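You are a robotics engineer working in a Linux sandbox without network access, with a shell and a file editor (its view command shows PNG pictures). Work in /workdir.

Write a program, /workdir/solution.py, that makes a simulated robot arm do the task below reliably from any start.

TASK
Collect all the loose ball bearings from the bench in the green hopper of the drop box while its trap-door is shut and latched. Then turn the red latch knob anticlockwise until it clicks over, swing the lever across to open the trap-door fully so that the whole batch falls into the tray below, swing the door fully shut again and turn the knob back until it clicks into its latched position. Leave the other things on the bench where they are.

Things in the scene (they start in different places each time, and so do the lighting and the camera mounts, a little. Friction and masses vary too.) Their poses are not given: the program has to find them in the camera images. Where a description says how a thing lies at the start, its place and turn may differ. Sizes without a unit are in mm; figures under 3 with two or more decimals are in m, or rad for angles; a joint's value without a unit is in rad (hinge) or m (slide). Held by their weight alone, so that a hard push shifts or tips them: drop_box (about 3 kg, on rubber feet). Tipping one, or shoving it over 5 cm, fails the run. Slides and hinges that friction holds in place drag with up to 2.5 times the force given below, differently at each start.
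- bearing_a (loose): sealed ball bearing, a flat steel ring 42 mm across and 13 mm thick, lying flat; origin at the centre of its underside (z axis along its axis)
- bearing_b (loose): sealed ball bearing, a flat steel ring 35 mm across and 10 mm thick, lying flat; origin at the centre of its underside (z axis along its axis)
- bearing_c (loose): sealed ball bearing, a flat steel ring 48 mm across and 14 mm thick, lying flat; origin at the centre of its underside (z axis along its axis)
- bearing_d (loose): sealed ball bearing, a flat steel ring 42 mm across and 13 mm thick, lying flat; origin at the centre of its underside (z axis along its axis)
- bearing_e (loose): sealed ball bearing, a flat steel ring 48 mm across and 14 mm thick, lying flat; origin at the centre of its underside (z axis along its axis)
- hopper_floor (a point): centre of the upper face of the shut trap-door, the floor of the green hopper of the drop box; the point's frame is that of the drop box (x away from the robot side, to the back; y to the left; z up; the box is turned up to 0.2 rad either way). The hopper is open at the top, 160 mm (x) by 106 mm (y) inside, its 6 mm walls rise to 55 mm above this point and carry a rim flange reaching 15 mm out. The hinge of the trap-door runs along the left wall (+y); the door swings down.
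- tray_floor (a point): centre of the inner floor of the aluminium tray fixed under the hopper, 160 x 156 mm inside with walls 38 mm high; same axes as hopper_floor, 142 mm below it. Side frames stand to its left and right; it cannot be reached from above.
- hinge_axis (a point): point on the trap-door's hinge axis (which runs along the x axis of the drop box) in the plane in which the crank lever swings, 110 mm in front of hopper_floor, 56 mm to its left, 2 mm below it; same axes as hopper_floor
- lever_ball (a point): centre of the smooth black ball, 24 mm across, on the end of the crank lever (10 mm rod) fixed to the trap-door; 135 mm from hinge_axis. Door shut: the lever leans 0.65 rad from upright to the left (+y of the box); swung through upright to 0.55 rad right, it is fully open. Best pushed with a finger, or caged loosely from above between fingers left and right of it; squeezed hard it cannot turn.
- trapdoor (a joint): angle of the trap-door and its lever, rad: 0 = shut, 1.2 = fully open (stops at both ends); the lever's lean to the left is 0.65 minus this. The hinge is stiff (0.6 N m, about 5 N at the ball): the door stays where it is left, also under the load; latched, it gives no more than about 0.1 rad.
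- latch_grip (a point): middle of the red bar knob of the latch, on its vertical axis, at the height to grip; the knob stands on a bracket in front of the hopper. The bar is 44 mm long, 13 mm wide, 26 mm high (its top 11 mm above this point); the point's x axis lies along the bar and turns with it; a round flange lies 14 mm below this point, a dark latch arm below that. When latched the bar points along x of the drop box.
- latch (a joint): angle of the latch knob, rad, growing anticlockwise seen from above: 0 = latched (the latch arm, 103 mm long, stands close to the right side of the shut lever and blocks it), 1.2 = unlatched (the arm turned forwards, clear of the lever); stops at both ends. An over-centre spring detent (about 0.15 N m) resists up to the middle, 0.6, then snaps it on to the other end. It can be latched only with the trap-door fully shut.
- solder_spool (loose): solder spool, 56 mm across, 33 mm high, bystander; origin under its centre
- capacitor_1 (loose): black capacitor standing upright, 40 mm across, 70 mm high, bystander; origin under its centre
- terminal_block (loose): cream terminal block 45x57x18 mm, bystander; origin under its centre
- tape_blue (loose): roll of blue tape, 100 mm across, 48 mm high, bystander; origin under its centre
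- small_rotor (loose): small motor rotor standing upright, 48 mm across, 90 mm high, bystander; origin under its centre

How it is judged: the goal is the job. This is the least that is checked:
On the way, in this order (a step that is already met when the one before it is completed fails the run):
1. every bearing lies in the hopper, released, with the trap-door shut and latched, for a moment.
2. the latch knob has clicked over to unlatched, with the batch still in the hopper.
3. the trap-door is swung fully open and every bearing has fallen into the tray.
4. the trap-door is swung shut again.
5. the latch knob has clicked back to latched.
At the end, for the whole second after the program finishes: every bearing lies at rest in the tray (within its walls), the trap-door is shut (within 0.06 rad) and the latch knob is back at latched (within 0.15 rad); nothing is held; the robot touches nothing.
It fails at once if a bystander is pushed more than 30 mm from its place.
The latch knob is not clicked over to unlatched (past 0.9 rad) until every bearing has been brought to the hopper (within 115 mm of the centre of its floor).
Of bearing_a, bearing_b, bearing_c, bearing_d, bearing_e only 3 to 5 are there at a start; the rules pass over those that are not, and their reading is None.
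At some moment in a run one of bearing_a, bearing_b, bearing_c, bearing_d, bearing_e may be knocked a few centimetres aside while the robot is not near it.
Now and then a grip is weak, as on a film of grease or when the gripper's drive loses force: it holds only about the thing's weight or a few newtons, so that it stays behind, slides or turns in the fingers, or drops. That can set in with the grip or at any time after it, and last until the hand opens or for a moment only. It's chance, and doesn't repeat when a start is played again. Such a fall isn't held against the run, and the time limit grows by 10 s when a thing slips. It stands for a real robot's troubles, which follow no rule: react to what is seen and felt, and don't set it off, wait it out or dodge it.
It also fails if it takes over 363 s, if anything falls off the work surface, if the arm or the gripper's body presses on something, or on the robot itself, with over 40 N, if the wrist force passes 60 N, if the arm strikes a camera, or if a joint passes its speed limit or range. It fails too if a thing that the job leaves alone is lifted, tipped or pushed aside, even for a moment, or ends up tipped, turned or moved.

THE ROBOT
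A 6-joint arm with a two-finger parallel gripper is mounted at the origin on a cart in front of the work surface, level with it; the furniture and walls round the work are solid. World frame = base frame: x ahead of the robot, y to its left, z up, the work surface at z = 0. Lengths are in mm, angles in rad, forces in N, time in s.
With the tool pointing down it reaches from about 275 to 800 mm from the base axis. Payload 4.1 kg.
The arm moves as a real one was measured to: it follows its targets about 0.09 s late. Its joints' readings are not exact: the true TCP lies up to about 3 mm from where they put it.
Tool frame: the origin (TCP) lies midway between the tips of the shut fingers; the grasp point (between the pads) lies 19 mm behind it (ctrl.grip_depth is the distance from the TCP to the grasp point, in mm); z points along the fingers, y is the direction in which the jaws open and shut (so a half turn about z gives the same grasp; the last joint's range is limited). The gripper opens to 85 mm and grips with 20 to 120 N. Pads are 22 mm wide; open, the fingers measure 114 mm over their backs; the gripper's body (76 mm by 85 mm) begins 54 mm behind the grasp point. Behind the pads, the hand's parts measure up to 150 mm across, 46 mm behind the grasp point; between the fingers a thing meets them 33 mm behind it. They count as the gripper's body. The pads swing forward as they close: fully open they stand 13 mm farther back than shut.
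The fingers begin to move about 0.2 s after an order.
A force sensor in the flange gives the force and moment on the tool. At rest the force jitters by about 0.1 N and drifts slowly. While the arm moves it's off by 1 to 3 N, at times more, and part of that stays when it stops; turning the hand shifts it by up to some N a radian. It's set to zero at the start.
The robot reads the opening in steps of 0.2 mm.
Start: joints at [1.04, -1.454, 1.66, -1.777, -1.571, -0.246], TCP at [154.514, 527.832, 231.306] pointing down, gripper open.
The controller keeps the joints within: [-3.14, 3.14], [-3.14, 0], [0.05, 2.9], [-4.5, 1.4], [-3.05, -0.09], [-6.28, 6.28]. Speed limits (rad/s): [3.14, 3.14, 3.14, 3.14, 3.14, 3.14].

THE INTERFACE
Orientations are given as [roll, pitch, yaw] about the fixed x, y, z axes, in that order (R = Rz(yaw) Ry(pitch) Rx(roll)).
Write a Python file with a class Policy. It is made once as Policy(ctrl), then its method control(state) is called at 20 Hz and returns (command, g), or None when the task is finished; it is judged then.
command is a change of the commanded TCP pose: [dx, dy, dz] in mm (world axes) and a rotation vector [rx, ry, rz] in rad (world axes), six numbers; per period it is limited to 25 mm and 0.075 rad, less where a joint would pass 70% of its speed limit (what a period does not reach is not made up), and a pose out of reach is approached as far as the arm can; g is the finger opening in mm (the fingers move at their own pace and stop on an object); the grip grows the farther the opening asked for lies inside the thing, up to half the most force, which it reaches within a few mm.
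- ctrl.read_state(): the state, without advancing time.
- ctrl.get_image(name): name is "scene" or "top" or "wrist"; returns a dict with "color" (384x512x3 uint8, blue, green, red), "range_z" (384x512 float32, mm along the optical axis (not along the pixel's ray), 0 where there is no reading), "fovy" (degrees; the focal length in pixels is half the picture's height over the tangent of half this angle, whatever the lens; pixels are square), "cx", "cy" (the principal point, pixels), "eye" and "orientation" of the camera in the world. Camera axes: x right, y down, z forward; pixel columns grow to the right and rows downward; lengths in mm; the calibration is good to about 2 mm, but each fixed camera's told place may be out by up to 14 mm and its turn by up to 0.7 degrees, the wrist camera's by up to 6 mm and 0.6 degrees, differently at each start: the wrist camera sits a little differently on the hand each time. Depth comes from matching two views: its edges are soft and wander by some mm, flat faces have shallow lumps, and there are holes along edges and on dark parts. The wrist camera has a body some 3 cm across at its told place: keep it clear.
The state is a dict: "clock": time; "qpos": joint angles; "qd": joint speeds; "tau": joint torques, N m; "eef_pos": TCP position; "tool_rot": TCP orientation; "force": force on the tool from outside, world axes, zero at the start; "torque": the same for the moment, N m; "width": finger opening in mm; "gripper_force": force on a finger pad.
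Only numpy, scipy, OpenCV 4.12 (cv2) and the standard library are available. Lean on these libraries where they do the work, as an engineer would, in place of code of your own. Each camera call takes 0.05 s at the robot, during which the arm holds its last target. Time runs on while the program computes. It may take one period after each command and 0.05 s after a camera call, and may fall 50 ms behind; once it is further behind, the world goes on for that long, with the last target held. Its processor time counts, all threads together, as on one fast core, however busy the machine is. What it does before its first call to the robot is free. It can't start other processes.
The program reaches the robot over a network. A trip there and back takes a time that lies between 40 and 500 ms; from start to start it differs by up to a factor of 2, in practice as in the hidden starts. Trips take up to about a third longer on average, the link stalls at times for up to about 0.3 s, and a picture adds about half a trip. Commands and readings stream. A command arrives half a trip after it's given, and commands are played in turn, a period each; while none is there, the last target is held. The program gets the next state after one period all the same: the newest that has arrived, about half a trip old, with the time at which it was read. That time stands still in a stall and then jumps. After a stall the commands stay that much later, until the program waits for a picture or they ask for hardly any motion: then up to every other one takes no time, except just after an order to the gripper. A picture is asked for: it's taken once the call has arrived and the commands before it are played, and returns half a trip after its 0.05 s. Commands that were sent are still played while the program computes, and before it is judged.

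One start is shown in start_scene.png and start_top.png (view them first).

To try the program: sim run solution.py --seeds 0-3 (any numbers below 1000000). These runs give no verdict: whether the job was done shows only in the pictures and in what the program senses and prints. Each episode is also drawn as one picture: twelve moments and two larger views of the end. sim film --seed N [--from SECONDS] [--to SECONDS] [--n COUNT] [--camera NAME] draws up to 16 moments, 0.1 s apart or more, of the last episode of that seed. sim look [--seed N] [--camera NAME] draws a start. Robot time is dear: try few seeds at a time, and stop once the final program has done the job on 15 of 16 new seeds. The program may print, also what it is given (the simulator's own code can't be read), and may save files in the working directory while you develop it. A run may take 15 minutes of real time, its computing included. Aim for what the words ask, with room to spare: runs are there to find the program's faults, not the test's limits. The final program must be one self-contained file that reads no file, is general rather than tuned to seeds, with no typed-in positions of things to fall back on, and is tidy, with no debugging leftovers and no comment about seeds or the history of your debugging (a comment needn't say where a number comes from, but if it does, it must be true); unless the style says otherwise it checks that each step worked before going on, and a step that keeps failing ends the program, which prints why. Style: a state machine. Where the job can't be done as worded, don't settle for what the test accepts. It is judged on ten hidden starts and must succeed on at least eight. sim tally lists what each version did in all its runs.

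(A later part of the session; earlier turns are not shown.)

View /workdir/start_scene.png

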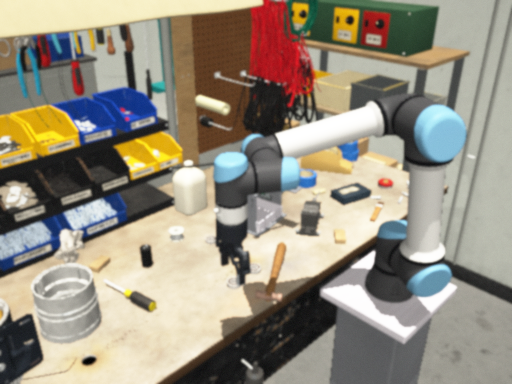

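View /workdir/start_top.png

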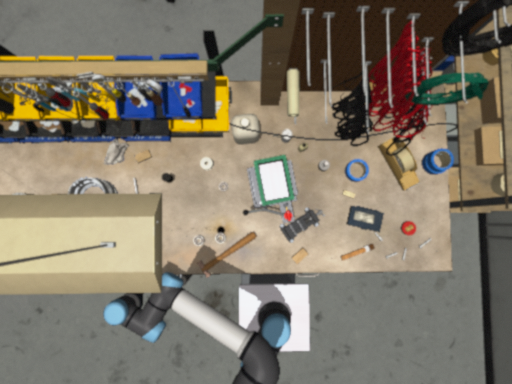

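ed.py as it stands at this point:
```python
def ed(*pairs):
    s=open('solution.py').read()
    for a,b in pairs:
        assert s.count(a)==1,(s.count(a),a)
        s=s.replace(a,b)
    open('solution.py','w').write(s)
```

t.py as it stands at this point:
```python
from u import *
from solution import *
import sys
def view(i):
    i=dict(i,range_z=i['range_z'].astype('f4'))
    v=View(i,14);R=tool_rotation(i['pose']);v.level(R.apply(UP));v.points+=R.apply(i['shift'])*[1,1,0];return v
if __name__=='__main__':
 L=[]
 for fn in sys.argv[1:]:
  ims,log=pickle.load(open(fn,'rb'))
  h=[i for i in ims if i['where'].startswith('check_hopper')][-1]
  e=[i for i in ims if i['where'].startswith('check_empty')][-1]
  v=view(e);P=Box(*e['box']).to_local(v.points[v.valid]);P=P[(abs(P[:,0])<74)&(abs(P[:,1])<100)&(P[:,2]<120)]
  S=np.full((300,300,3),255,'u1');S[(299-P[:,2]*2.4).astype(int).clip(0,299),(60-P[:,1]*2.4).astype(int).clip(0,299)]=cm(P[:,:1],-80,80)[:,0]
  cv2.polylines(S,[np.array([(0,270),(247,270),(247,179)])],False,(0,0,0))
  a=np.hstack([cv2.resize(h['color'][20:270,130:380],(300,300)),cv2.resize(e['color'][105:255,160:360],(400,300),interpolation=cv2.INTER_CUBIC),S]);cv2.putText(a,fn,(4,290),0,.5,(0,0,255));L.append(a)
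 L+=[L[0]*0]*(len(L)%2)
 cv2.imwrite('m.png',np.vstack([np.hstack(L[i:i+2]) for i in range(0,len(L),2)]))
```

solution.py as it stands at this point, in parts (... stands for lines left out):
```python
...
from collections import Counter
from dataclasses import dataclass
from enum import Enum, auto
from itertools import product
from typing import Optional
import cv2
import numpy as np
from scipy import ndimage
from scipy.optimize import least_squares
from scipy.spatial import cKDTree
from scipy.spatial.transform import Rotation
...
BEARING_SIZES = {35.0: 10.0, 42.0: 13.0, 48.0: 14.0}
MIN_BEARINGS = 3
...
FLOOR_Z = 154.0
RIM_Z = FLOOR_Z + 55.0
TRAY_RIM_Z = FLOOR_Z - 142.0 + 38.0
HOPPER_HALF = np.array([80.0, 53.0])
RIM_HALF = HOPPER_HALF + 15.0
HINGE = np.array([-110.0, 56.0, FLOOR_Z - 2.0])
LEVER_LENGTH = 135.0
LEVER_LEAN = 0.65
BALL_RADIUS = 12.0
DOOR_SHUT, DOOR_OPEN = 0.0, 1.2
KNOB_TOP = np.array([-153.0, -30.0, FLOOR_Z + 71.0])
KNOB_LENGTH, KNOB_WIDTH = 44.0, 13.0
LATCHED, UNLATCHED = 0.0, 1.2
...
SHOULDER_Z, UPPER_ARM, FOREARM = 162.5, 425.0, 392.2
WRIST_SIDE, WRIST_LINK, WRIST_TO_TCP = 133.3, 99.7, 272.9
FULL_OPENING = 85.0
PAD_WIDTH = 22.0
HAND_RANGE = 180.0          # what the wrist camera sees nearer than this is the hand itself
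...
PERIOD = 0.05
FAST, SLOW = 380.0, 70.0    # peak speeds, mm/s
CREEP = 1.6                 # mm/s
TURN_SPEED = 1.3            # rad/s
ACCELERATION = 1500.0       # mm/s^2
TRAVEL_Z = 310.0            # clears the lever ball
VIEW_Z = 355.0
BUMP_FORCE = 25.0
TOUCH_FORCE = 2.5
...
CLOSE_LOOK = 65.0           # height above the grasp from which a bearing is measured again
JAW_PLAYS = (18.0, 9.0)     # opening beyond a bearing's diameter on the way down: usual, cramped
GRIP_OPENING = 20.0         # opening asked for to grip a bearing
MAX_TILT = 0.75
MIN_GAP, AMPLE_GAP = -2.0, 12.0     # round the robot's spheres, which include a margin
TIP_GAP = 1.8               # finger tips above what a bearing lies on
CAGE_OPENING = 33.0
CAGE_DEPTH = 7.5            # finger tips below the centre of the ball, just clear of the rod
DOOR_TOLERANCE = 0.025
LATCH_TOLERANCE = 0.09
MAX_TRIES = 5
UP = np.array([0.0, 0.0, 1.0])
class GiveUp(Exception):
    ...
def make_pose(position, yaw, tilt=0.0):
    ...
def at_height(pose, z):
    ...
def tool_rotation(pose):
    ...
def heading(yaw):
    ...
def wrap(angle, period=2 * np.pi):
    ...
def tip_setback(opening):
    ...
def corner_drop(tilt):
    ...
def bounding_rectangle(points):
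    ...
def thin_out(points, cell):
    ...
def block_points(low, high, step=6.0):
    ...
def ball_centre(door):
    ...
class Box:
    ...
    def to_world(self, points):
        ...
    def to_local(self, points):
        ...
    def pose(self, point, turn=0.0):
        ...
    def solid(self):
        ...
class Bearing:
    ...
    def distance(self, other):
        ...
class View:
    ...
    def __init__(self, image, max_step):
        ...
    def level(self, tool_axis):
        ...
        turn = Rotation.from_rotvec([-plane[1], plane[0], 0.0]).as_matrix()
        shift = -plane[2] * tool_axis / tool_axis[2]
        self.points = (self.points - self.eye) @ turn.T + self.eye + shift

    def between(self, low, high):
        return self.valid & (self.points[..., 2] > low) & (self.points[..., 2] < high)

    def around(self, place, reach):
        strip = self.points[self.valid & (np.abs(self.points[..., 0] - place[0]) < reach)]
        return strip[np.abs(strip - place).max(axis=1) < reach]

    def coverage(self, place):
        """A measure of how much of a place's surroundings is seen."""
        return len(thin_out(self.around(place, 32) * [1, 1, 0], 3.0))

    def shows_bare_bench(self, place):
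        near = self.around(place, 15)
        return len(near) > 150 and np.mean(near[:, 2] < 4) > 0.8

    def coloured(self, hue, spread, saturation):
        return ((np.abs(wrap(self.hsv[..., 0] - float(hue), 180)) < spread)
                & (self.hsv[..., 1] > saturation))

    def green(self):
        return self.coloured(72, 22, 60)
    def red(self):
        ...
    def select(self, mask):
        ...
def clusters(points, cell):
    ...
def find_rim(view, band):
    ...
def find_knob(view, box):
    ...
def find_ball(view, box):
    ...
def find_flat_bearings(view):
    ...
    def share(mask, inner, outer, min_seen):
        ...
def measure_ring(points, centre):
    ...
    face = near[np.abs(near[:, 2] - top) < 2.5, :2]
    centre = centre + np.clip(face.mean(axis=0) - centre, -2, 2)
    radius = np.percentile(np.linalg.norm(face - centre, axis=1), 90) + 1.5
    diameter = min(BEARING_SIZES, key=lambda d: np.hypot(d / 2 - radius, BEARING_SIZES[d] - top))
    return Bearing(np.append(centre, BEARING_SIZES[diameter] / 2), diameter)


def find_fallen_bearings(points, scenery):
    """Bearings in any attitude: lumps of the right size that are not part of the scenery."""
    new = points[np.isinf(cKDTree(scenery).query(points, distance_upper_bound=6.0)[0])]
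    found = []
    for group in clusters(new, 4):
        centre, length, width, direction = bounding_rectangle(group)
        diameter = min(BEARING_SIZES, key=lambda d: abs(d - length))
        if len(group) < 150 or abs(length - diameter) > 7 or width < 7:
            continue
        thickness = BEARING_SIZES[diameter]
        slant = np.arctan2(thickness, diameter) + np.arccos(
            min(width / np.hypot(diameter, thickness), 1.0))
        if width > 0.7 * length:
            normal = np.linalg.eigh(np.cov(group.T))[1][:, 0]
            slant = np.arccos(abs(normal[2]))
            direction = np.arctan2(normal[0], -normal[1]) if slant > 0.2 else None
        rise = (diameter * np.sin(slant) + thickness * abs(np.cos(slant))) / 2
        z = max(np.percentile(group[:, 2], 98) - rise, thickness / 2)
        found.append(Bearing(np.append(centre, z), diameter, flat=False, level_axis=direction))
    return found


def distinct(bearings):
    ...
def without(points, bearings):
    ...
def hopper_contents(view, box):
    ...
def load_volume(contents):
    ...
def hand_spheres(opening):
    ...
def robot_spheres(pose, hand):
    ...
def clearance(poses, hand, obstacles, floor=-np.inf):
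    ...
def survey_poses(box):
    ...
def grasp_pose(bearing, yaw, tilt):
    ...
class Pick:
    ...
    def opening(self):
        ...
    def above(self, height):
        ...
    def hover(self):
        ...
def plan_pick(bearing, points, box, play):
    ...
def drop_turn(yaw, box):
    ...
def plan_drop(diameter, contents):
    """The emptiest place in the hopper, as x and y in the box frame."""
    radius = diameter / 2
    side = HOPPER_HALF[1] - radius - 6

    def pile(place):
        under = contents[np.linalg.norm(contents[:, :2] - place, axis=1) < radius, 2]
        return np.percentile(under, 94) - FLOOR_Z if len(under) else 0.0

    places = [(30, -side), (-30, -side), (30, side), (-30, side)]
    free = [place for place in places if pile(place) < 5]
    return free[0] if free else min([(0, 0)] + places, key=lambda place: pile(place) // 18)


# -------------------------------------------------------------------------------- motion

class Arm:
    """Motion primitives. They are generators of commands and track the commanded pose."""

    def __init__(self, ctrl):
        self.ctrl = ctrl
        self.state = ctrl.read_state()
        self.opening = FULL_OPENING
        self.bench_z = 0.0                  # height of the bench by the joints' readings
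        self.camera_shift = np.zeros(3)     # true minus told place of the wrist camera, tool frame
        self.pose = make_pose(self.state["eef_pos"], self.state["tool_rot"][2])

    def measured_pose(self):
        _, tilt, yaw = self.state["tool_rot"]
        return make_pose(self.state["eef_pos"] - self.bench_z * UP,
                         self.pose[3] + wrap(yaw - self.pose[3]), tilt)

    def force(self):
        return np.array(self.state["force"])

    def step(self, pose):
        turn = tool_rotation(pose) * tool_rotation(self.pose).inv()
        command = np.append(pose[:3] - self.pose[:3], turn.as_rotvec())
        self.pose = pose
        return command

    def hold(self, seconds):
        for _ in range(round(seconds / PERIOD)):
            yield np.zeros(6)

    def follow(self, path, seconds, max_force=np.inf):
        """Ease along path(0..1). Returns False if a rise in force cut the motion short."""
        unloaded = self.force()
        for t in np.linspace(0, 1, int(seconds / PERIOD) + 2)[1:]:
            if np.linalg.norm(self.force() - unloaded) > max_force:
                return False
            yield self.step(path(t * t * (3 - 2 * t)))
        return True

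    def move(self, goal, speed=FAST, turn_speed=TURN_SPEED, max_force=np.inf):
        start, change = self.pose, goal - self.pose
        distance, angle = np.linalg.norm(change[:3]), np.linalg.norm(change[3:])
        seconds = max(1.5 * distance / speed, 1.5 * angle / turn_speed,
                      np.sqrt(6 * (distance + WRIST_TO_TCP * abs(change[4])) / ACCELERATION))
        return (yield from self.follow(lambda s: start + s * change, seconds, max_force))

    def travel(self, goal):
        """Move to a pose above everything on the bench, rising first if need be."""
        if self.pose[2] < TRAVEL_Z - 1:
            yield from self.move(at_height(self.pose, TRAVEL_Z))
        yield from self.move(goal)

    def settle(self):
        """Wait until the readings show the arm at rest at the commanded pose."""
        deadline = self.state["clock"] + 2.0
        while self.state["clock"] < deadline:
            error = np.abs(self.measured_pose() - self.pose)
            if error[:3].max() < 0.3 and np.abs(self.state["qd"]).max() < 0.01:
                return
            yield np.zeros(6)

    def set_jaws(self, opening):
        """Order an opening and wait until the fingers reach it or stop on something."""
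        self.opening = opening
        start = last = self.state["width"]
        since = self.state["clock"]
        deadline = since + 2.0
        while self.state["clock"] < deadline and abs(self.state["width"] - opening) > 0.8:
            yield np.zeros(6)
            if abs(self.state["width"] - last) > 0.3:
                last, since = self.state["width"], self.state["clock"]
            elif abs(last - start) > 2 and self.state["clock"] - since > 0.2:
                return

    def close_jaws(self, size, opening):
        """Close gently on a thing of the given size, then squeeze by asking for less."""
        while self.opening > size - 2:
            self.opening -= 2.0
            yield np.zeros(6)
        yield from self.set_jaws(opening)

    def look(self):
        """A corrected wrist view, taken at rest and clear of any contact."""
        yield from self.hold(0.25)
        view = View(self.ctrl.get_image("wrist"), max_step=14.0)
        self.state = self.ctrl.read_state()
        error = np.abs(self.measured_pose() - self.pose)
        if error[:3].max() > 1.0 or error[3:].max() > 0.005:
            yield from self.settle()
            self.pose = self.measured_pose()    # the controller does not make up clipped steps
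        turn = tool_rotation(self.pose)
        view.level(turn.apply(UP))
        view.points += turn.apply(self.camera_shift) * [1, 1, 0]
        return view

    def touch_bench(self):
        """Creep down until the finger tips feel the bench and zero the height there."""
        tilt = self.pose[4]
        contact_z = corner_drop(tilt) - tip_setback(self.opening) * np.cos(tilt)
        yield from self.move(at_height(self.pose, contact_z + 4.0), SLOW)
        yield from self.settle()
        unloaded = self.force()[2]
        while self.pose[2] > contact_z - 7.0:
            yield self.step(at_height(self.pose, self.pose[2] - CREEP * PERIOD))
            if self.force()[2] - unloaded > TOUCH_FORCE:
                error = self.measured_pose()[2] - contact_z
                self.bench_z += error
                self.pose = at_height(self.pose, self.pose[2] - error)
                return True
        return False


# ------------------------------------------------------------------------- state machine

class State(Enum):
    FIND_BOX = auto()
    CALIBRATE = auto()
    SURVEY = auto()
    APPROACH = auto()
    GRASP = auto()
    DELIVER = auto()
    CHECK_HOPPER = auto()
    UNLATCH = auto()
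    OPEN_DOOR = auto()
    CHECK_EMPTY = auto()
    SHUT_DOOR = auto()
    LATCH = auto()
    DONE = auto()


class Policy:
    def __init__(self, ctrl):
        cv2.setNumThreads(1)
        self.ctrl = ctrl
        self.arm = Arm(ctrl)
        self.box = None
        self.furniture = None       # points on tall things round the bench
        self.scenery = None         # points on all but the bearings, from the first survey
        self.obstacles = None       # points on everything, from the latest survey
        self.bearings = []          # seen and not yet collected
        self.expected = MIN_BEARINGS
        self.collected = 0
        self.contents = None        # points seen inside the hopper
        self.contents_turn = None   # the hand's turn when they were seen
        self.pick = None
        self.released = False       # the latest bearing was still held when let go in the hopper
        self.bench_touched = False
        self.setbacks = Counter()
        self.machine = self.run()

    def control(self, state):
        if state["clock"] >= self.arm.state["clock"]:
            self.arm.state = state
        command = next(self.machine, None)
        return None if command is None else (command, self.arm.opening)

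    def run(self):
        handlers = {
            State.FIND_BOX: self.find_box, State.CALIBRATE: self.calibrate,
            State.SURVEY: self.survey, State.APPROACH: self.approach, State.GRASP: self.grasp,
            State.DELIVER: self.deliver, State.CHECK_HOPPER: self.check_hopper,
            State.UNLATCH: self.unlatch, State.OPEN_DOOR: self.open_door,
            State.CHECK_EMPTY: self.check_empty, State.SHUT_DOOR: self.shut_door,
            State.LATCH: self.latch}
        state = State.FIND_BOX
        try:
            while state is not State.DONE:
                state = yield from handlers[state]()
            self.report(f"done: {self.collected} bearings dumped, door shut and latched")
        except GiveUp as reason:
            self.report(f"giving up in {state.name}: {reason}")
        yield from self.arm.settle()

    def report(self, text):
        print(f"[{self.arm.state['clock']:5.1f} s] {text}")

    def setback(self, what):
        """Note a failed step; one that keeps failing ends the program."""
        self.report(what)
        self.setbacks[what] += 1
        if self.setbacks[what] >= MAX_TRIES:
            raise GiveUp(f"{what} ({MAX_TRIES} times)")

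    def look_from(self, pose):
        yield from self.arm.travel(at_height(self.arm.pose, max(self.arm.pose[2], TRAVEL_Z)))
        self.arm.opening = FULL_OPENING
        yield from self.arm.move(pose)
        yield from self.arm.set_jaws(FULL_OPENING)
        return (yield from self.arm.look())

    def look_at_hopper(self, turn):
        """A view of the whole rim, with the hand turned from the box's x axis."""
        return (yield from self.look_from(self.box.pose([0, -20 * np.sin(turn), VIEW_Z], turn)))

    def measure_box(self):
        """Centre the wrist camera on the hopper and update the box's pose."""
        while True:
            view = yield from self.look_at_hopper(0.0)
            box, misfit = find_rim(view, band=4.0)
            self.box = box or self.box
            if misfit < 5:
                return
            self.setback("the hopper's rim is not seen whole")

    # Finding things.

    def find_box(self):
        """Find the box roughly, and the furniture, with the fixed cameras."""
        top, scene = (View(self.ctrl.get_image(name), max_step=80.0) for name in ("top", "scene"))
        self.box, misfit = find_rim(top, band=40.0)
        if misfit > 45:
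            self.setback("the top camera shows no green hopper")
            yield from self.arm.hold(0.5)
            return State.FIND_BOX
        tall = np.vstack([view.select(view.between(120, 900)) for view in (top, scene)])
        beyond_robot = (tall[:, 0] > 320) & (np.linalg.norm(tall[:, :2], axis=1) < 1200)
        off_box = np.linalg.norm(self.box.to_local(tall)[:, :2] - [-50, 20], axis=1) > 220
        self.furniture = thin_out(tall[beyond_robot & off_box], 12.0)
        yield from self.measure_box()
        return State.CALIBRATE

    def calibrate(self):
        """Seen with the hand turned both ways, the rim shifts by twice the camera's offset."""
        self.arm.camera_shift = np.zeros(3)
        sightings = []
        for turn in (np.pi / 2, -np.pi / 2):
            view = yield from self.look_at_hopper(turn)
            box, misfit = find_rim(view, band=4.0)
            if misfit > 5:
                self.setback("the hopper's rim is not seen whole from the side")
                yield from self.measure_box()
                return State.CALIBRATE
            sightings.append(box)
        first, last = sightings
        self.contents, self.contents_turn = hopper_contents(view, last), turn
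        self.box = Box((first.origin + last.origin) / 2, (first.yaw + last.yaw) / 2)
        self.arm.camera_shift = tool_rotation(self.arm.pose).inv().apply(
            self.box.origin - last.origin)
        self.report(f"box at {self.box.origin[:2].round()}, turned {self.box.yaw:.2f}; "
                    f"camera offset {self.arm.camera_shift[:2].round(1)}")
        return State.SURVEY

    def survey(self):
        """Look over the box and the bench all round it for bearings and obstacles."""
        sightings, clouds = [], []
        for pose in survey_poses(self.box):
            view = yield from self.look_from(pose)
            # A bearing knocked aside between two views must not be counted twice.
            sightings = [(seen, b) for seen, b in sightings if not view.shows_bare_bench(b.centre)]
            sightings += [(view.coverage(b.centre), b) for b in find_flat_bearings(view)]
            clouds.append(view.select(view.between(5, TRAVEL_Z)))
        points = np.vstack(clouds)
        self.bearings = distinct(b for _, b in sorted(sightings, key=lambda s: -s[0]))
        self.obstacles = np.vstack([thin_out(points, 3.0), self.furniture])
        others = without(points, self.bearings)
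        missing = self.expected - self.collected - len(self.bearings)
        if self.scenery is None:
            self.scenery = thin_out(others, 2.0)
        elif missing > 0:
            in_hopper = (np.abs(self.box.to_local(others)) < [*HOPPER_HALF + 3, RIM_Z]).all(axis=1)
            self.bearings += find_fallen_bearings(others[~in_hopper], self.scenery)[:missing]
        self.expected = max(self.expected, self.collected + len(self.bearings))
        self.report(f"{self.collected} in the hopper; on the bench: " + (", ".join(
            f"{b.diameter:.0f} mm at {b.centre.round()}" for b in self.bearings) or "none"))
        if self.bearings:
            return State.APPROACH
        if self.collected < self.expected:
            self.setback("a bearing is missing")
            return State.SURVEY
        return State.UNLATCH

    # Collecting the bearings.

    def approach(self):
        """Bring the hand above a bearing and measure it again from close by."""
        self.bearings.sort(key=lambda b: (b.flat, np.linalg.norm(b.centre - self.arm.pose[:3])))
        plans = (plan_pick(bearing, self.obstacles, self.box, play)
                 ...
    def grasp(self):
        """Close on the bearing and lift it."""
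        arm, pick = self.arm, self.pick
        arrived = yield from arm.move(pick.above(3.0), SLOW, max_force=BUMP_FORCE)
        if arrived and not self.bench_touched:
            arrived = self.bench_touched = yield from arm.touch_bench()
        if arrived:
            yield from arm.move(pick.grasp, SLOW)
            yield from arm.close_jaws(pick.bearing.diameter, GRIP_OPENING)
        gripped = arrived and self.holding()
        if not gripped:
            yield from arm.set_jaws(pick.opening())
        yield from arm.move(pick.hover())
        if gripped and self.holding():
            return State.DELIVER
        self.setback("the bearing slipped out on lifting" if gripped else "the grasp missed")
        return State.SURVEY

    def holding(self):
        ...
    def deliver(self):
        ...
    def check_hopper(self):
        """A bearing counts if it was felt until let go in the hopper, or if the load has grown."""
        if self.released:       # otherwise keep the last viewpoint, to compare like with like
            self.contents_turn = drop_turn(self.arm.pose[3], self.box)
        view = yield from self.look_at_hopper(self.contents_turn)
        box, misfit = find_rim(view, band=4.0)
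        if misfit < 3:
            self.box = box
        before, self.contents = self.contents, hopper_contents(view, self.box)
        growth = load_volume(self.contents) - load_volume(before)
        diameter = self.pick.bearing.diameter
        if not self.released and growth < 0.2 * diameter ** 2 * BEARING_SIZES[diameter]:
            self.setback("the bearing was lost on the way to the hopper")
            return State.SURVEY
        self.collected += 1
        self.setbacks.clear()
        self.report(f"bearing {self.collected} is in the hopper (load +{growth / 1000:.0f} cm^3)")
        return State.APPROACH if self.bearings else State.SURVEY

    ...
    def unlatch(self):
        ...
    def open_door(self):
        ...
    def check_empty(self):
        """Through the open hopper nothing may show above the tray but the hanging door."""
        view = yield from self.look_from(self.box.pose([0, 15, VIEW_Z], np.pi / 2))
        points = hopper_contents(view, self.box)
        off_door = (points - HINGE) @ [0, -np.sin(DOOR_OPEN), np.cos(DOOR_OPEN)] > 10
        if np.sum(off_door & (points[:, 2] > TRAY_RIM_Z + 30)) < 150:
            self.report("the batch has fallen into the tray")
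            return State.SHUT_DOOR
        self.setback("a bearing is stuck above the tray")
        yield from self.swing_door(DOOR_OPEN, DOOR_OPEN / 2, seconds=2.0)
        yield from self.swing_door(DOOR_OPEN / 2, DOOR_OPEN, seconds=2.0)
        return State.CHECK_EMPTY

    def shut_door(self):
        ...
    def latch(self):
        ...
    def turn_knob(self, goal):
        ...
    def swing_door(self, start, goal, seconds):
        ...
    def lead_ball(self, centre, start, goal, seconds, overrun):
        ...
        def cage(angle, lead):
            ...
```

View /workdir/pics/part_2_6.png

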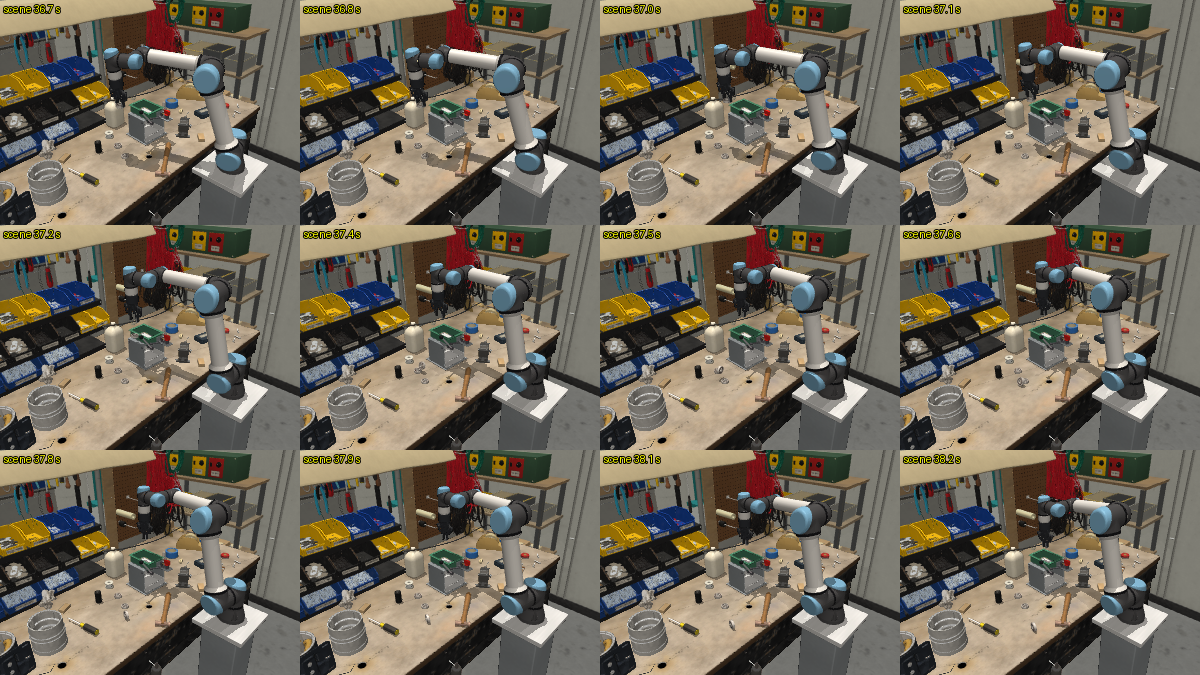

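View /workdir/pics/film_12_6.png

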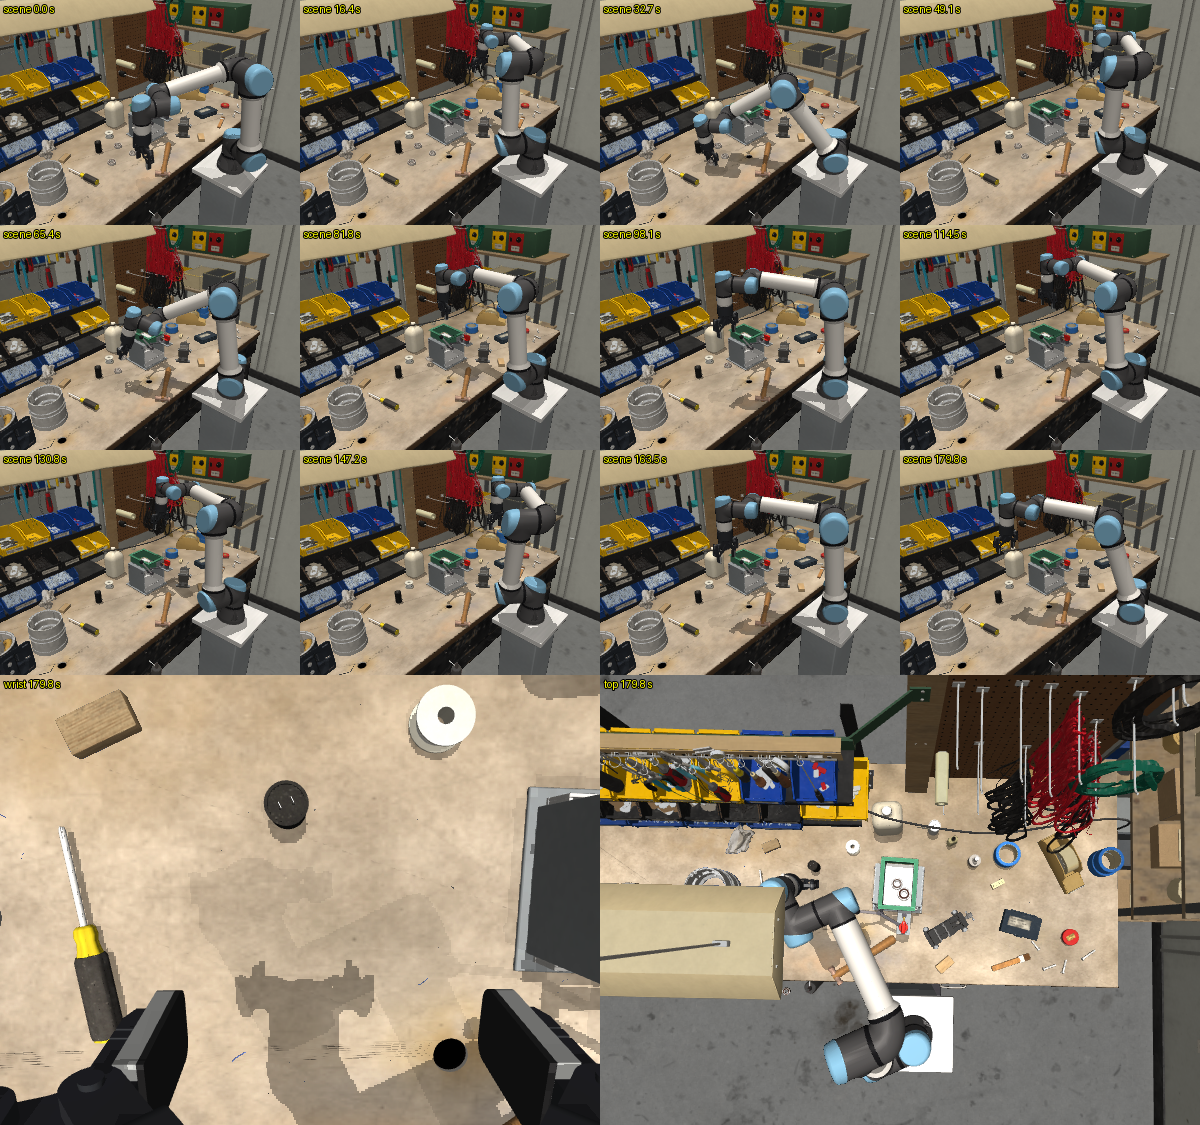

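```bash
cd /workdir; python3 - <<'E'
from ed import ed
s=open('solution.py').read()
a=s.index('    def survey(self)'); b=s.index('    # Collecting the bearings.')
c=s.index('    def around(self'); d=s.index('    def coloured(')
ed((s[a:b],'''    def survey(self):
        """Look over the box and the bench all round it for bearings and obstacles."""
        views = []
        for pose in survey_poses(self.box):
            views.append((yield from self.look_from(pose)))
        points = np.vstack([view.select(view.between(5, TRAVEL_Z)) for view in views])
        self.obstacles = np.vstack([thin_out(points, 3.0), self.furniture])
        known, self.bearings = len(self.bearings), merge_sightings(views)
        others = without(points, self.bearings)
        missing = self.most_counted - self.collected - len(self.bearings)
        if self.scenery is None:
            self.scenery = thin_out(others, 2.0)
        elif missing > 0:
            in_hopper = (np.abs(self.box.to_local(others)) < [*HOPPER_HALF + 3, RIM_Z]).all(axis=1)
            self.bearings += find_fallen_bearings(others[~in_hopper], self.scenery)[:missing]
        self.most_counted = max(self.most_counted, self.collected + len(self.bearings))
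        self.dropped = np.clip(self.dropped + known - len(self.bearings), 0, self.dropped)
        self.report(f"{self.collected} in the hopper; still loose: " + (", ".join(
            f"{b.diameter:.0f} mm at {b.centre.round()}" for b in self.bearings) or "none"))
        if self.bearings:
            return State.APPROACH
        if self.dropped or self.collected < MIN_BEARINGS:
            self.setback("a bearing is missing")
            return State.SURVEY
        return State.UNLATCH

'''),
(s[c:d],'''    def coverage(self, place):
        """The share of a bearing-sized square of bench round a place that is in sight."""
        reach, cell = 30.0, 3.0
        strip = self.points[self.valid & (np.abs(self.points[..., 0] - place[0]) < reach)] - place
        square = strip[np.abs(strip).max(axis=1) < reach]
        return len(thin_out(square * [1, 1, 0], cell)) * (cell / (2 * reach)) ** 2

'''),
('''def find_fallen_bearings(''','''def merge_sightings(views):
    """The flat bearings in a series of views, each as measured in the view that shows it best."""
    sightings = []
    for view in views:
        found = find_flat_bearings(view)
        # A bearing knocked aside between two views must not be counted twice.
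        sightings = [(share, b) for share, b in sightings if view.coverage(b.centre) < 0.8
                     or any(b.distance(other) < 12 for other in found)]
        sightings += [(view.coverage(b.centre), b) for b in found]
    return distinct(b for _, b in sorted(sightings, key=lambda s: -s[0]))


def find_fallen_bearings('''),
('''        self.expected = MIN_BEARINGS
        self.collected = 0
''','''        self.collected = 0
        self.dropped = 0            # slipped from the hand and not yet found again
        self.most_counted = MIN_BEARINGS
'''),
('''        self.setback("the bearing slipped out''','''        self.dropped += int(gripped)
        self.setback("the bearing slipped out'''),
('''            self.setback("the bearing was lost''','''            self.dropped += 1
            self.setback("the bearing was lost'''),
('self.report("the batch has fallen into the tray")','self.report("the hopper is empty, with nothing stuck above the tray")'),
)
E
cat > a4.py <<'E'
from t import *
import glob,os
for fn in ('d/r_42552.pkl','d/r_42976.pkl'):
  ims=pickle.load(open(fn+'0','rb'))+pickle.load(open(fn,'rb'))[0]
  S=[view(i) for i in ims if i['where'].startswith('survey')][:24]
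  for k in range(0,24,6):
    B=merge_sightings(S[k:k+6]);print(fn,[(b.centre[:2].round().tolist(),b.diameter) for b in B])
    print('    undetected with coverage',[round(c,2) for v in S[k:k+6] for F in [find_flat_bearings(v)] for b in B if (c:=v.coverage(b.centre))>.3 and not any(b.distance(o)<12 for o in F)])
E
python3 a4.py; awk 'length>100' solution.py; sed -n '/^# -* motion/,$p' solution.py
```

```text
d/r_42552.pkl [([602.0, 363.0], 35.0), ([620.0, -265.0], 42.0), ([455.0, 277.0], 42.0), ([417.0, 354.0], 48.0), ([530.0, 466.0], 48.0)]
    undetected with coverage [0.37]
d/r_42552.pkl [([621.0, -265.0], 42.0), ([455.0, 276.0], 42.0), ([429.0, 327.0], 48.0), ([530.0, 466.0], 48.0), ([638.0, 213.0], 35.0)]
    undetected with coverage [0.39, 0.58, 0.43, 1.0]
d/r_42552.pkl [([646.0, 323.0], 35.0), ([621.0, -265.0], 42.0), ([455.0, 276.0], 42.0), ([429.0, 327.0], 48.0)]
    undetected with coverage [0.37, 0.55]
d/r_42552.pkl []
    undetected with coverage []
d/r_42976.pkl [([614.0, 298.0], 48.0), ([504.0, 342.0], 42.0), ([515.0, 431.0], 48.0)]
    undetected with coverage [1.0, 0.38]
d/r_42976.pkl [([612.0, 299.0], 48.0), ([501.0, 340.0], 42.0)]
    undetected with coverage [0.38]
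d/r_42976.pkl [([617.0, 216.0], 48.0)]
    undetected with coverage []
d/r_42976.pkl []
    undetected with coverage []
# -------------------------------------------------------------------------------- motion

class Arm:
    """Motion primitives. They are generators of commands and track the commanded pose."""

    def __init__(self, ctrl):
        self.ctrl = ctrl
        self.state = ctrl.read_state()
        self.opening = FULL_OPENING
        self.bench_z = 0.0                  # height of the bench by the joints' readings
        self.camera_shift = np.zeros(3)     # true minus told place of the wrist camera, tool frame
        self.pose = make_pose(self.state["eef_pos"], self.state["tool_rot"][2])

    def measured_pose(self):
        _, tilt, yaw = self.state["tool_rot"]
        return make_pose(self.state["eef_pos"] - self.bench_z * UP,
                         self.pose[3] + wrap(yaw - self.pose[3]), tilt)

    def force(self):
        return np.array(self.state["force"])

    def step(self, pose):
        turn = tool_rotation(pose) * tool_rotation(self.pose).inv()
        command = np.append(pose[:3] - self.pose[:3], turn.as_rotvec())
        self.pose = pose
        return command

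    def hold(self, seconds):
        for _ in range(round(seconds / PERIOD)):
            yield np.zeros(6)

    def follow(self, path, seconds, max_force=np.inf):
        """Ease along path(0..1). Returns False if a rise in force cut the motion short."""
        unloaded = self.force()
        for t in np.linspace(0, 1, int(seconds / PERIOD) + 2)[1:]:
            if np.linalg.norm(self.force() - unloaded) > max_force:
                return False
            yield self.step(path(t * t * (3 - 2 * t)))
        return True

    def move(self, goal, speed=FAST, turn_speed=TURN_SPEED, max_force=np.inf):
        start, change = self.pose, goal - self.pose
        distance, angle = np.linalg.norm(change[:3]), np.linalg.norm(change[3:])
        seconds = max(1.5 * distance / speed, 1.5 * angle / turn_speed,
                      np.sqrt(6 * (distance + WRIST_TO_TCP * abs(change[4])) / ACCELERATION))
        return (yield from self.follow(lambda s: start + s * change, seconds, max_force))

    def travel(self, goal):
        """Move to a pose above everything on the bench, rising first if need be."""
        if self.pose[2] < TRAVEL_Z - 1:
            yield from self.move(at_height(self.pose, TRAVEL_Z))
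        yield from self.move(goal)

    def settle(self):
        """Wait until the readings show the arm at rest at the commanded pose."""
        deadline = self.state["clock"] + 2.0
        while self.state["clock"] < deadline:
            error = np.abs(self.measured_pose() - self.pose)
            if error[:3].max() < 0.3 and np.abs(self.state["qd"]).max() < 0.01:
                return
            yield np.zeros(6)

    def set_jaws(self, opening):
        """Order an opening and wait until the fingers reach it or stop on something."""
        self.opening = opening
        start = last = self.state["width"]
        since = self.state["clock"]
        deadline = since + 2.0
        while self.state["clock"] < deadline and abs(self.state["width"] - opening) > 0.8:
            yield np.zeros(6)
            if abs(self.state["width"] - last) > 0.3:
                last, since = self.state["width"], self.state["clock"]
            elif abs(last - start) > 2 and self.state["clock"] - since > 0.2:
                return

    def close_jaws(self, size, opening):
        """Close gently on a thing of the given size, then squeeze by asking for less."""
        while self.opening > size - 2:
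            self.opening -= 2.0
            yield np.zeros(6)
        yield from self.set_jaws(opening)

    def look(self):
        """A corrected wrist view, taken at rest and clear of any contact."""
        yield from self.hold(0.25)
        view = View(self.ctrl.get_image("wrist"), max_step=14.0)
        self.state = self.ctrl.read_state()
        error = np.abs(self.measured_pose() - self.pose)
        if error[:3].max() > 1.0 or error[3:].max() > 0.005:
            yield from self.settle()
            self.pose = self.measured_pose()    # the controller does not make up clipped steps
        turn = tool_rotation(self.pose)
        view.level(turn.apply(UP))
        view.points += turn.apply(self.camera_shift) * [1, 1, 0]
        return view

    def touch_bench(self):
        """Creep down until the finger tips feel the bench and zero the height there."""
        tilt = self.pose[4]
        contact_z = corner_drop(tilt) - tip_setback(self.opening) * np.cos(tilt)
        yield from self.move(at_height(self.pose, contact_z + 4.0), SLOW)
        yield from self.settle()
        unloaded = self.force()[2]
        while self.pose[2] > contact_z - 7.0:
            yield self.step(at_height(self.pose, self.pose[2] - CREEP * PERIOD))
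            if self.force()[2] - unloaded > TOUCH_FORCE:
                error = self.measured_pose()[2] - contact_z
                self.bench_z += error
                self.pose = at_height(self.pose, self.pose[2] - error)
                return True
        return False


# ------------------------------------------------------------------------- state machine

class State(Enum):
    FIND_BOX = auto()
    CALIBRATE = auto()
    SURVEY = auto()
    APPROACH = auto()
    GRASP = auto()
    DELIVER = auto()
    CHECK_HOPPER = auto()
    UNLATCH = auto()
    OPEN_DOOR = auto()
    CHECK_EMPTY = auto()
    SHUT_DOOR = auto()
    LATCH = auto()
    DONE = auto()


class Policy:
    def __init__(self, ctrl):
        cv2.setNumThreads(1)
        self.ctrl = ctrl
        self.arm = Arm(ctrl)
        self.box = None
        self.furniture = None       # points on tall things round the bench
        self.scenery = None         # points on all but the bearings, from the first survey
        self.obstacles = None       # points on everything, from the latest survey
        self.bearings = []          # seen and not yet collected
        self.collected = 0
        self.dropped = 0            # slipped from the hand and not yet found again
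        self.most_counted = MIN_BEARINGS
        self.contents = None        # points seen inside the hopper
        self.contents_turn = None   # the hand's turn when they were seen
        self.pick = None
        self.released = False       # the latest bearing was still held when let go in the hopper
        self.bench_touched = False
        self.setbacks = Counter()
        self.machine = self.run()

    def control(self, state):
        if state["clock"] >= self.arm.state["clock"]:
            self.arm.state = state
        command = next(self.machine, None)
        return None if command is None else (command, self.arm.opening)

    def run(self):
        handlers = {
            State.FIND_BOX: self.find_box, State.CALIBRATE: self.calibrate,
            State.SURVEY: self.survey, State.APPROACH: self.approach, State.GRASP: self.grasp,
            State.DELIVER: self.deliver, State.CHECK_HOPPER: self.check_hopper,
            State.UNLATCH: self.unlatch, State.OPEN_DOOR: self.open_door,
            State.CHECK_EMPTY: self.check_empty, State.SHUT_DOOR: self.shut_door,
            State.LATCH: self.latch}
        state = State.FIND_BOX
        try:
            while state is not State.DONE:
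                state = yield from handlers[state]()
            self.report(f"done: {self.collected} bearings dumped, door shut and latched")
        except GiveUp as reason:
            self.report(f"giving up in {state.name}: {reason}")
        yield from self.arm.settle()

    def report(self, text):
        print(f"[{self.arm.state['clock']:5.1f} s] {text}")

    def setback(self, what):
        """Note a failed step; one that keeps failing ends the program."""
        self.report(what)
        self.setbacks[what] += 1
        if self.setbacks[what] >= MAX_TRIES:
            raise GiveUp(f"{what} ({MAX_TRIES} times)")

    def look_from(self, pose):
        yield from self.arm.travel(at_height(self.arm.pose, max(self.arm.pose[2], TRAVEL_Z)))
        self.arm.opening = FULL_OPENING
        yield from self.arm.move(pose)
        yield from self.arm.set_jaws(FULL_OPENING)
        return (yield from self.arm.look())

    def look_at_hopper(self, turn):
        """A view of the whole rim, with the hand turned from the box's x axis."""
        return (yield from self.look_from(self.box.pose([0, -20 * np.sin(turn), VIEW_Z], turn)))

    def measure_box(self):
        """Centre the wrist camera on the hopper and update the box's pose."""
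        while True:
            view = yield from self.look_at_hopper(0.0)
            box, misfit = find_rim(view, band=4.0)
            self.box = box or self.box
            if misfit < 5:
                return
            self.setback("the hopper's rim is not seen whole")

    # Finding things.

    def find_box(self):
        """Find the box roughly, and the furniture, with the fixed cameras."""
        top, scene = (View(self.ctrl.get_image(name), max_step=80.0) for name in ("top", "scene"))
        self.box, misfit = find_rim(top, band=40.0)
        if misfit > 45:
            self.setback("the top camera shows no green hopper")
            yield from self.arm.hold(0.5)
            return State.FIND_BOX
        tall = np.vstack([view.select(view.between(120, 900)) for view in (top, scene)])
        beyond_robot = (tall[:, 0] > 320) & (np.linalg.norm(tall[:, :2], axis=1) < 1200)
        off_box = np.linalg.norm(self.box.to_local(tall)[:, :2] - [-50, 20], axis=1) > 220
        self.furniture = thin_out(tall[beyond_robot & off_box], 12.0)
        yield from self.measure_box()
        return State.CALIBRATE

    def calibrate(self):
        """Seen with the hand turned both ways, the rim shifts by twice the camera's offset."""
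        self.arm.camera_shift = np.zeros(3)
        sightings = []
        for turn in (np.pi / 2, -np.pi / 2):
            view = yield from self.look_at_hopper(turn)
            box, misfit = find_rim(view, band=4.0)
            if misfit > 5:
                self.setback("the hopper's rim is not seen whole from the side")
                yield from self.measure_box()
                return State.CALIBRATE
            sightings.append(box)
        first, last = sightings
        self.contents, self.contents_turn = hopper_contents(view, last), turn
        self.box = Box((first.origin + last.origin) / 2, (first.yaw + last.yaw) / 2)
        self.arm.camera_shift = tool_rotation(self.arm.pose).inv().apply(
            self.box.origin - last.origin)
        self.report(f"box at {self.box.origin[:2].round()}, turned {self.box.yaw:.2f}; "
                    f"camera offset {self.arm.camera_shift[:2].round(1)}")
        return State.SURVEY

    def survey(self):
        """Look over the box and the bench all round it for bearings and obstacles."""
        views = []
        for pose in survey_poses(self.box):
            views.append((yield from self.look_from(pose)))
        points = np.vstack([view.select(view.between(5, TRAVEL_Z)) for view in views])
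        self.obstacles = np.vstack([thin_out(points, 3.0), self.furniture])
        known, self.bearings = len(self.bearings), merge_sightings(views)
        others = without(points, self.bearings)
        missing = self.most_counted - self.collected - len(self.bearings)
        if self.scenery is None:
            self.scenery = thin_out(others, 2.0)
        elif missing > 0:
            in_hopper = (np.abs(self.box.to_local(others)) < [*HOPPER_HALF + 3, RIM_Z]).all(axis=1)
            self.bearings += find_fallen_bearings(others[~in_hopper], self.scenery)[:missing]
        self.most_counted = max(self.most_counted, self.collected + len(self.bearings))
        self.dropped = np.clip(self.dropped + known - len(self.bearings), 0, self.dropped)
        self.report(f"{self.collected} in the hopper; still loose: " + (", ".join(
            f"{b.diameter:.0f} mm at {b.centre.round()}" for b in self.bearings) or "none"))
        if self.bearings:
            return State.APPROACH
        if self.dropped or self.collected < MIN_BEARINGS:
            self.setback("a bearing is missing")
            return State.SURVEY
        return State.UNLATCH

    # Collecting the bearings.

    def approach(self):
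        """Bring the hand above a bearing and measure it again from close by."""
        self.bearings.sort(key=lambda b: (b.flat, np.linalg.norm(b.centre - self.arm.pose[:3])))
        plans = (plan_pick(bearing, self.obstacles, self.box, play)
                 for play, bearing in product(JAW_PLAYS, self.bearings))
        self.pick = pick = next(filter(None, plans), None)
        if pick is None:
            self.setback("no bearing can be reached without a collision")
            return State.SURVEY
        planned = pick.bearing
        self.bearings.remove(planned)
        self.obstacles = without(self.obstacles, [planned])
        self.arm.opening = pick.opening()
        yield from self.arm.travel(pick.hover())
        yield from self.arm.move(pick.above(CLOSE_LOOK))
        view = yield from self.arm.look()
        nearby = view.select(view.between(5, planned.centre[2] + 50))
        seen = find_flat_bearings(view) if planned.flat else [planned]
        seen = distinct(self.bearings + seen)[len(self.bearings):]
        bearing = min(seen, key=planned.distance, default=None)
        if bearing is not None and planned.distance(bearing) < 6:
            pick.bearing, pick.grasp = bearing, grasp_pose(bearing, *pick.grasp[3:])
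            others = cKDTree(without(nearby, [bearing]))
            if clearance([pick.grasp], hand_spheres(pick.opening()), others) > MIN_GAP - 3:
                return State.GRASP
        yield from self.arm.move(pick.hover())
        self.setback("a bearing has moved since the survey")
        if bearing is None:
            return State.SURVEY
        self.bearings.append(bearing)
        self.obstacles = np.vstack([self.obstacles, thin_out(nearby, 3.0)])
        return State.APPROACH

    def grasp(self):
        """Close on the bearing and lift it."""
        arm, pick = self.arm, self.pick
        arrived = yield from arm.move(pick.above(3.0), SLOW, max_force=BUMP_FORCE)
        if arrived and not self.bench_touched:
            arrived = self.bench_touched = yield from arm.touch_bench()
        if arrived:
            yield from arm.move(pick.grasp, SLOW)
            yield from arm.close_jaws(pick.bearing.diameter, GRIP_OPENING)
        gripped = arrived and self.holding()
        if not gripped:
            yield from arm.set_jaws(pick.opening())
        yield from arm.move(pick.hover())
        if gripped and self.holding():
            return State.DELIVER
        self.dropped += int(gripped)
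        self.setback("the bearing slipped out on lifting" if gripped else "the grasp missed")
        return State.SURVEY

    def holding(self):
        return self.arm.state["width"] > GRIP_OPENING + 5

    def deliver(self):
        """Carry the bearing to a free place in the hopper and let go just above the pile."""
        arm, pick = self.arm, self.pick
        diameter, tilt = pick.bearing.diameter, pick.grasp[4]
        pile_top = np.percentile(self.contents[:, 2], 99.5)
        z = max(FLOOR_Z + 16, pile_top + 4 + diameter / 2 * abs(np.sin(tilt)))
        drop = self.box.pose([*plan_drop(diameter, self.contents), z],
                             drop_turn(pick.grasp[3], self.box))
        in_hand = tool_rotation(pick.grasp).inv().apply(pick.bearing.centre - pick.grasp[:3])
        drop[:2] -= tool_rotation(drop).apply(in_hand)[:2]
        yield from arm.move(at_height(drop, TRAVEL_Z))
        self.released = False
        if self.holding():
            yield from arm.move(at_height(drop, RIM_Z + 20))
            while not (yield from arm.move(drop, 0.7 * SLOW, max_force=BUMP_FORCE / 2)):
                yield from arm.move(at_height(arm.pose, RIM_Z + 30))
                self.setback("bumped on the way into the hopper")
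                drop[:3] = self.box.to_world([0, 0, drop[2] + 10])
                yield from arm.move(at_height(drop, RIM_Z + 30))
            self.released = self.holding()
            yield from arm.set_jaws(arm.state["width"] + 7)
        return State.CHECK_HOPPER

    def check_hopper(self):
        """A bearing counts if it was felt until let go in the hopper, or if the load has grown."""
        if self.released:       # otherwise keep the last viewpoint, to compare like with like
            self.contents_turn = drop_turn(self.arm.pose[3], self.box)
        view = yield from self.look_at_hopper(self.contents_turn)
        box, misfit = find_rim(view, band=4.0)
        if misfit < 3:
            self.box = box
        before, self.contents = self.contents, hopper_contents(view, self.box)
        growth = load_volume(self.contents) - load_volume(before)
        diameter = self.pick.bearing.diameter
        if not self.released and growth < 0.2 * diameter ** 2 * BEARING_SIZES[diameter]:
            self.dropped += 1
            self.setback("the bearing was lost on the way to the hopper")
            return State.SURVEY
        self.collected += 1
        self.setbacks.clear()
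        self.report(f"bearing {self.collected} is in the hopper (load +{growth / 1000:.0f} cm^3)")
        return State.APPROACH if self.bearings else State.SURVEY

    # Working the drop box.

    def unlatch(self):
        yield from self.turn_knob(UNLATCHED)
        return State.OPEN_DOOR

    def open_door(self):
        yield from self.measure_box()
        yield from self.swing_door(DOOR_SHUT, DOOR_OPEN, seconds=8.0)
        return State.CHECK_EMPTY

    def check_empty(self):
        """Through the open hopper nothing may show above the tray but the hanging door."""
        view = yield from self.look_from(self.box.pose([0, 15, VIEW_Z], np.pi / 2))
        points = hopper_contents(view, self.box)
        off_door = (points - HINGE) @ [0, -np.sin(DOOR_OPEN), np.cos(DOOR_OPEN)] > 10
        if np.sum(off_door & (points[:, 2] > TRAY_RIM_Z + 30)) < 150:
            self.report("the hopper is empty, with nothing stuck above the tray")
            return State.SHUT_DOOR
        self.setback("a bearing is stuck above the tray")
        yield from self.swing_door(DOOR_OPEN, DOOR_OPEN / 2, seconds=2.0)
        yield from self.swing_door(DOOR_OPEN / 2, DOOR_OPEN, seconds=2.0)
        return State.CHECK_EMPTY

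    def shut_door(self):
        yield from self.swing_door(DOOR_OPEN, DOOR_SHUT, seconds=5.0)
        return State.LATCH

    def latch(self):
        yield from self.turn_knob(LATCHED)
        return State.DONE

    def turn_knob(self, goal):
        """Grip and turn the latch knob until it is seen to rest at the goal."""
        arm = self.arm
        turn, tried = LATCHED + UNLATCHED - goal, False
        while True:
            view = yield from self.look_from(self.box.pose([*KNOB_TOP[:2], TRAVEL_Z], turn))
            knob = find_knob(view, self.box)
            if knob is None:
                self.setback("the latch knob is not seen")
                yield from self.measure_box()
                continue
            top, angle = knob
            if abs(angle - goal) < LATCH_TOLERANCE:
                self.report(f"latch at {angle:.2f} rad")
                return
            if tried:
                self.setback(f"the latch knob did not click over to {goal} rad")
            grip = make_pose(top - 20 * UP, self.box.yaw + angle)
            arm.opening = KNOB_WIDTH + 22
            yield from arm.move(at_height(grip, top[2] + 15))
            yield from arm.set_jaws(arm.opening)
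            if (yield from arm.move(grip, SLOW, max_force=BUMP_FORCE)):
                yield from arm.close_jaws(KNOB_WIDTH, KNOB_WIDTH - 4)
                # The hand stops short of the end stop; the detent spring does the rest.
                turn = goal - np.copysign(0.05, goal - angle)
                yield from arm.move(make_pose(grip[:3], self.box.yaw + turn), turn_speed=0.7,
                                    max_force=1.5 * BUMP_FORCE)
                yield from arm.hold(0.2)
                yield from arm.set_jaws(KNOB_WIDTH + 35)
            tried = True

    def swing_door(self, start, goal, seconds):
        """Cage the ball and lead it along its arc until the door is seen to rest at the goal."""
        angle, tries = start, 0
        while True:
            view = yield from self.look_from(self.box.pose([*ball_centre(angle)[:2], VIEW_Z]))
            ball = find_ball(view, self.box)
            if ball is None:
                self.setback("the lever ball is not seen")
                angle = DOOR_OPEN / 2
                continue
            centre, angle = ball
            if abs(angle - goal) < DOOR_TOLERANCE:
                self.report(f"trap-door at {angle:.3f} rad")
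                return
            if tries:
                self.setback(f"the trap-door did not reach {goal} rad")
            tries += 1
            yield from self.lead_ball(centre, angle, goal, seconds, overrun=0.008 * tries)
            angle = goal

    def lead_ball(self, centre, start, goal, seconds, overrun):
        arm = self.arm
        sense = np.sign(goal - start)
        play = CAGE_OPENING / 2 - BALL_RADIUS
        offset = centre - ball_centre(start) - CAGE_DEPTH * UP
        sweep = goal + sense * overrun - start

        def cage(angle, lead):
            return self.box.pose(ball_centre(angle) + offset - [0, sense * lead, 0])

        arm.opening = CAGE_OPENING
        yield from arm.move(at_height(cage(start, 0), TRAVEL_Z))
        yield from arm.set_jaws(CAGE_OPENING)
        if (yield from arm.move(cage(start, 0), SLOW, max_force=BUMP_FORCE)):
            yield from arm.move(cage(start, play), SLOW / 4)
            yield from arm.follow(lambda s: cage(start + s * sweep, play),
                                  max(seconds * abs(sweep) / DOOR_OPEN, 1.0), BUMP_FORCE)
            yield from arm.hold(0.3)
            relief = make_pose(sense * play * heading(self.box.yaw + np.pi / 2), 0.0)
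            yield from arm.move(arm.pose + relief, SLOW)
```

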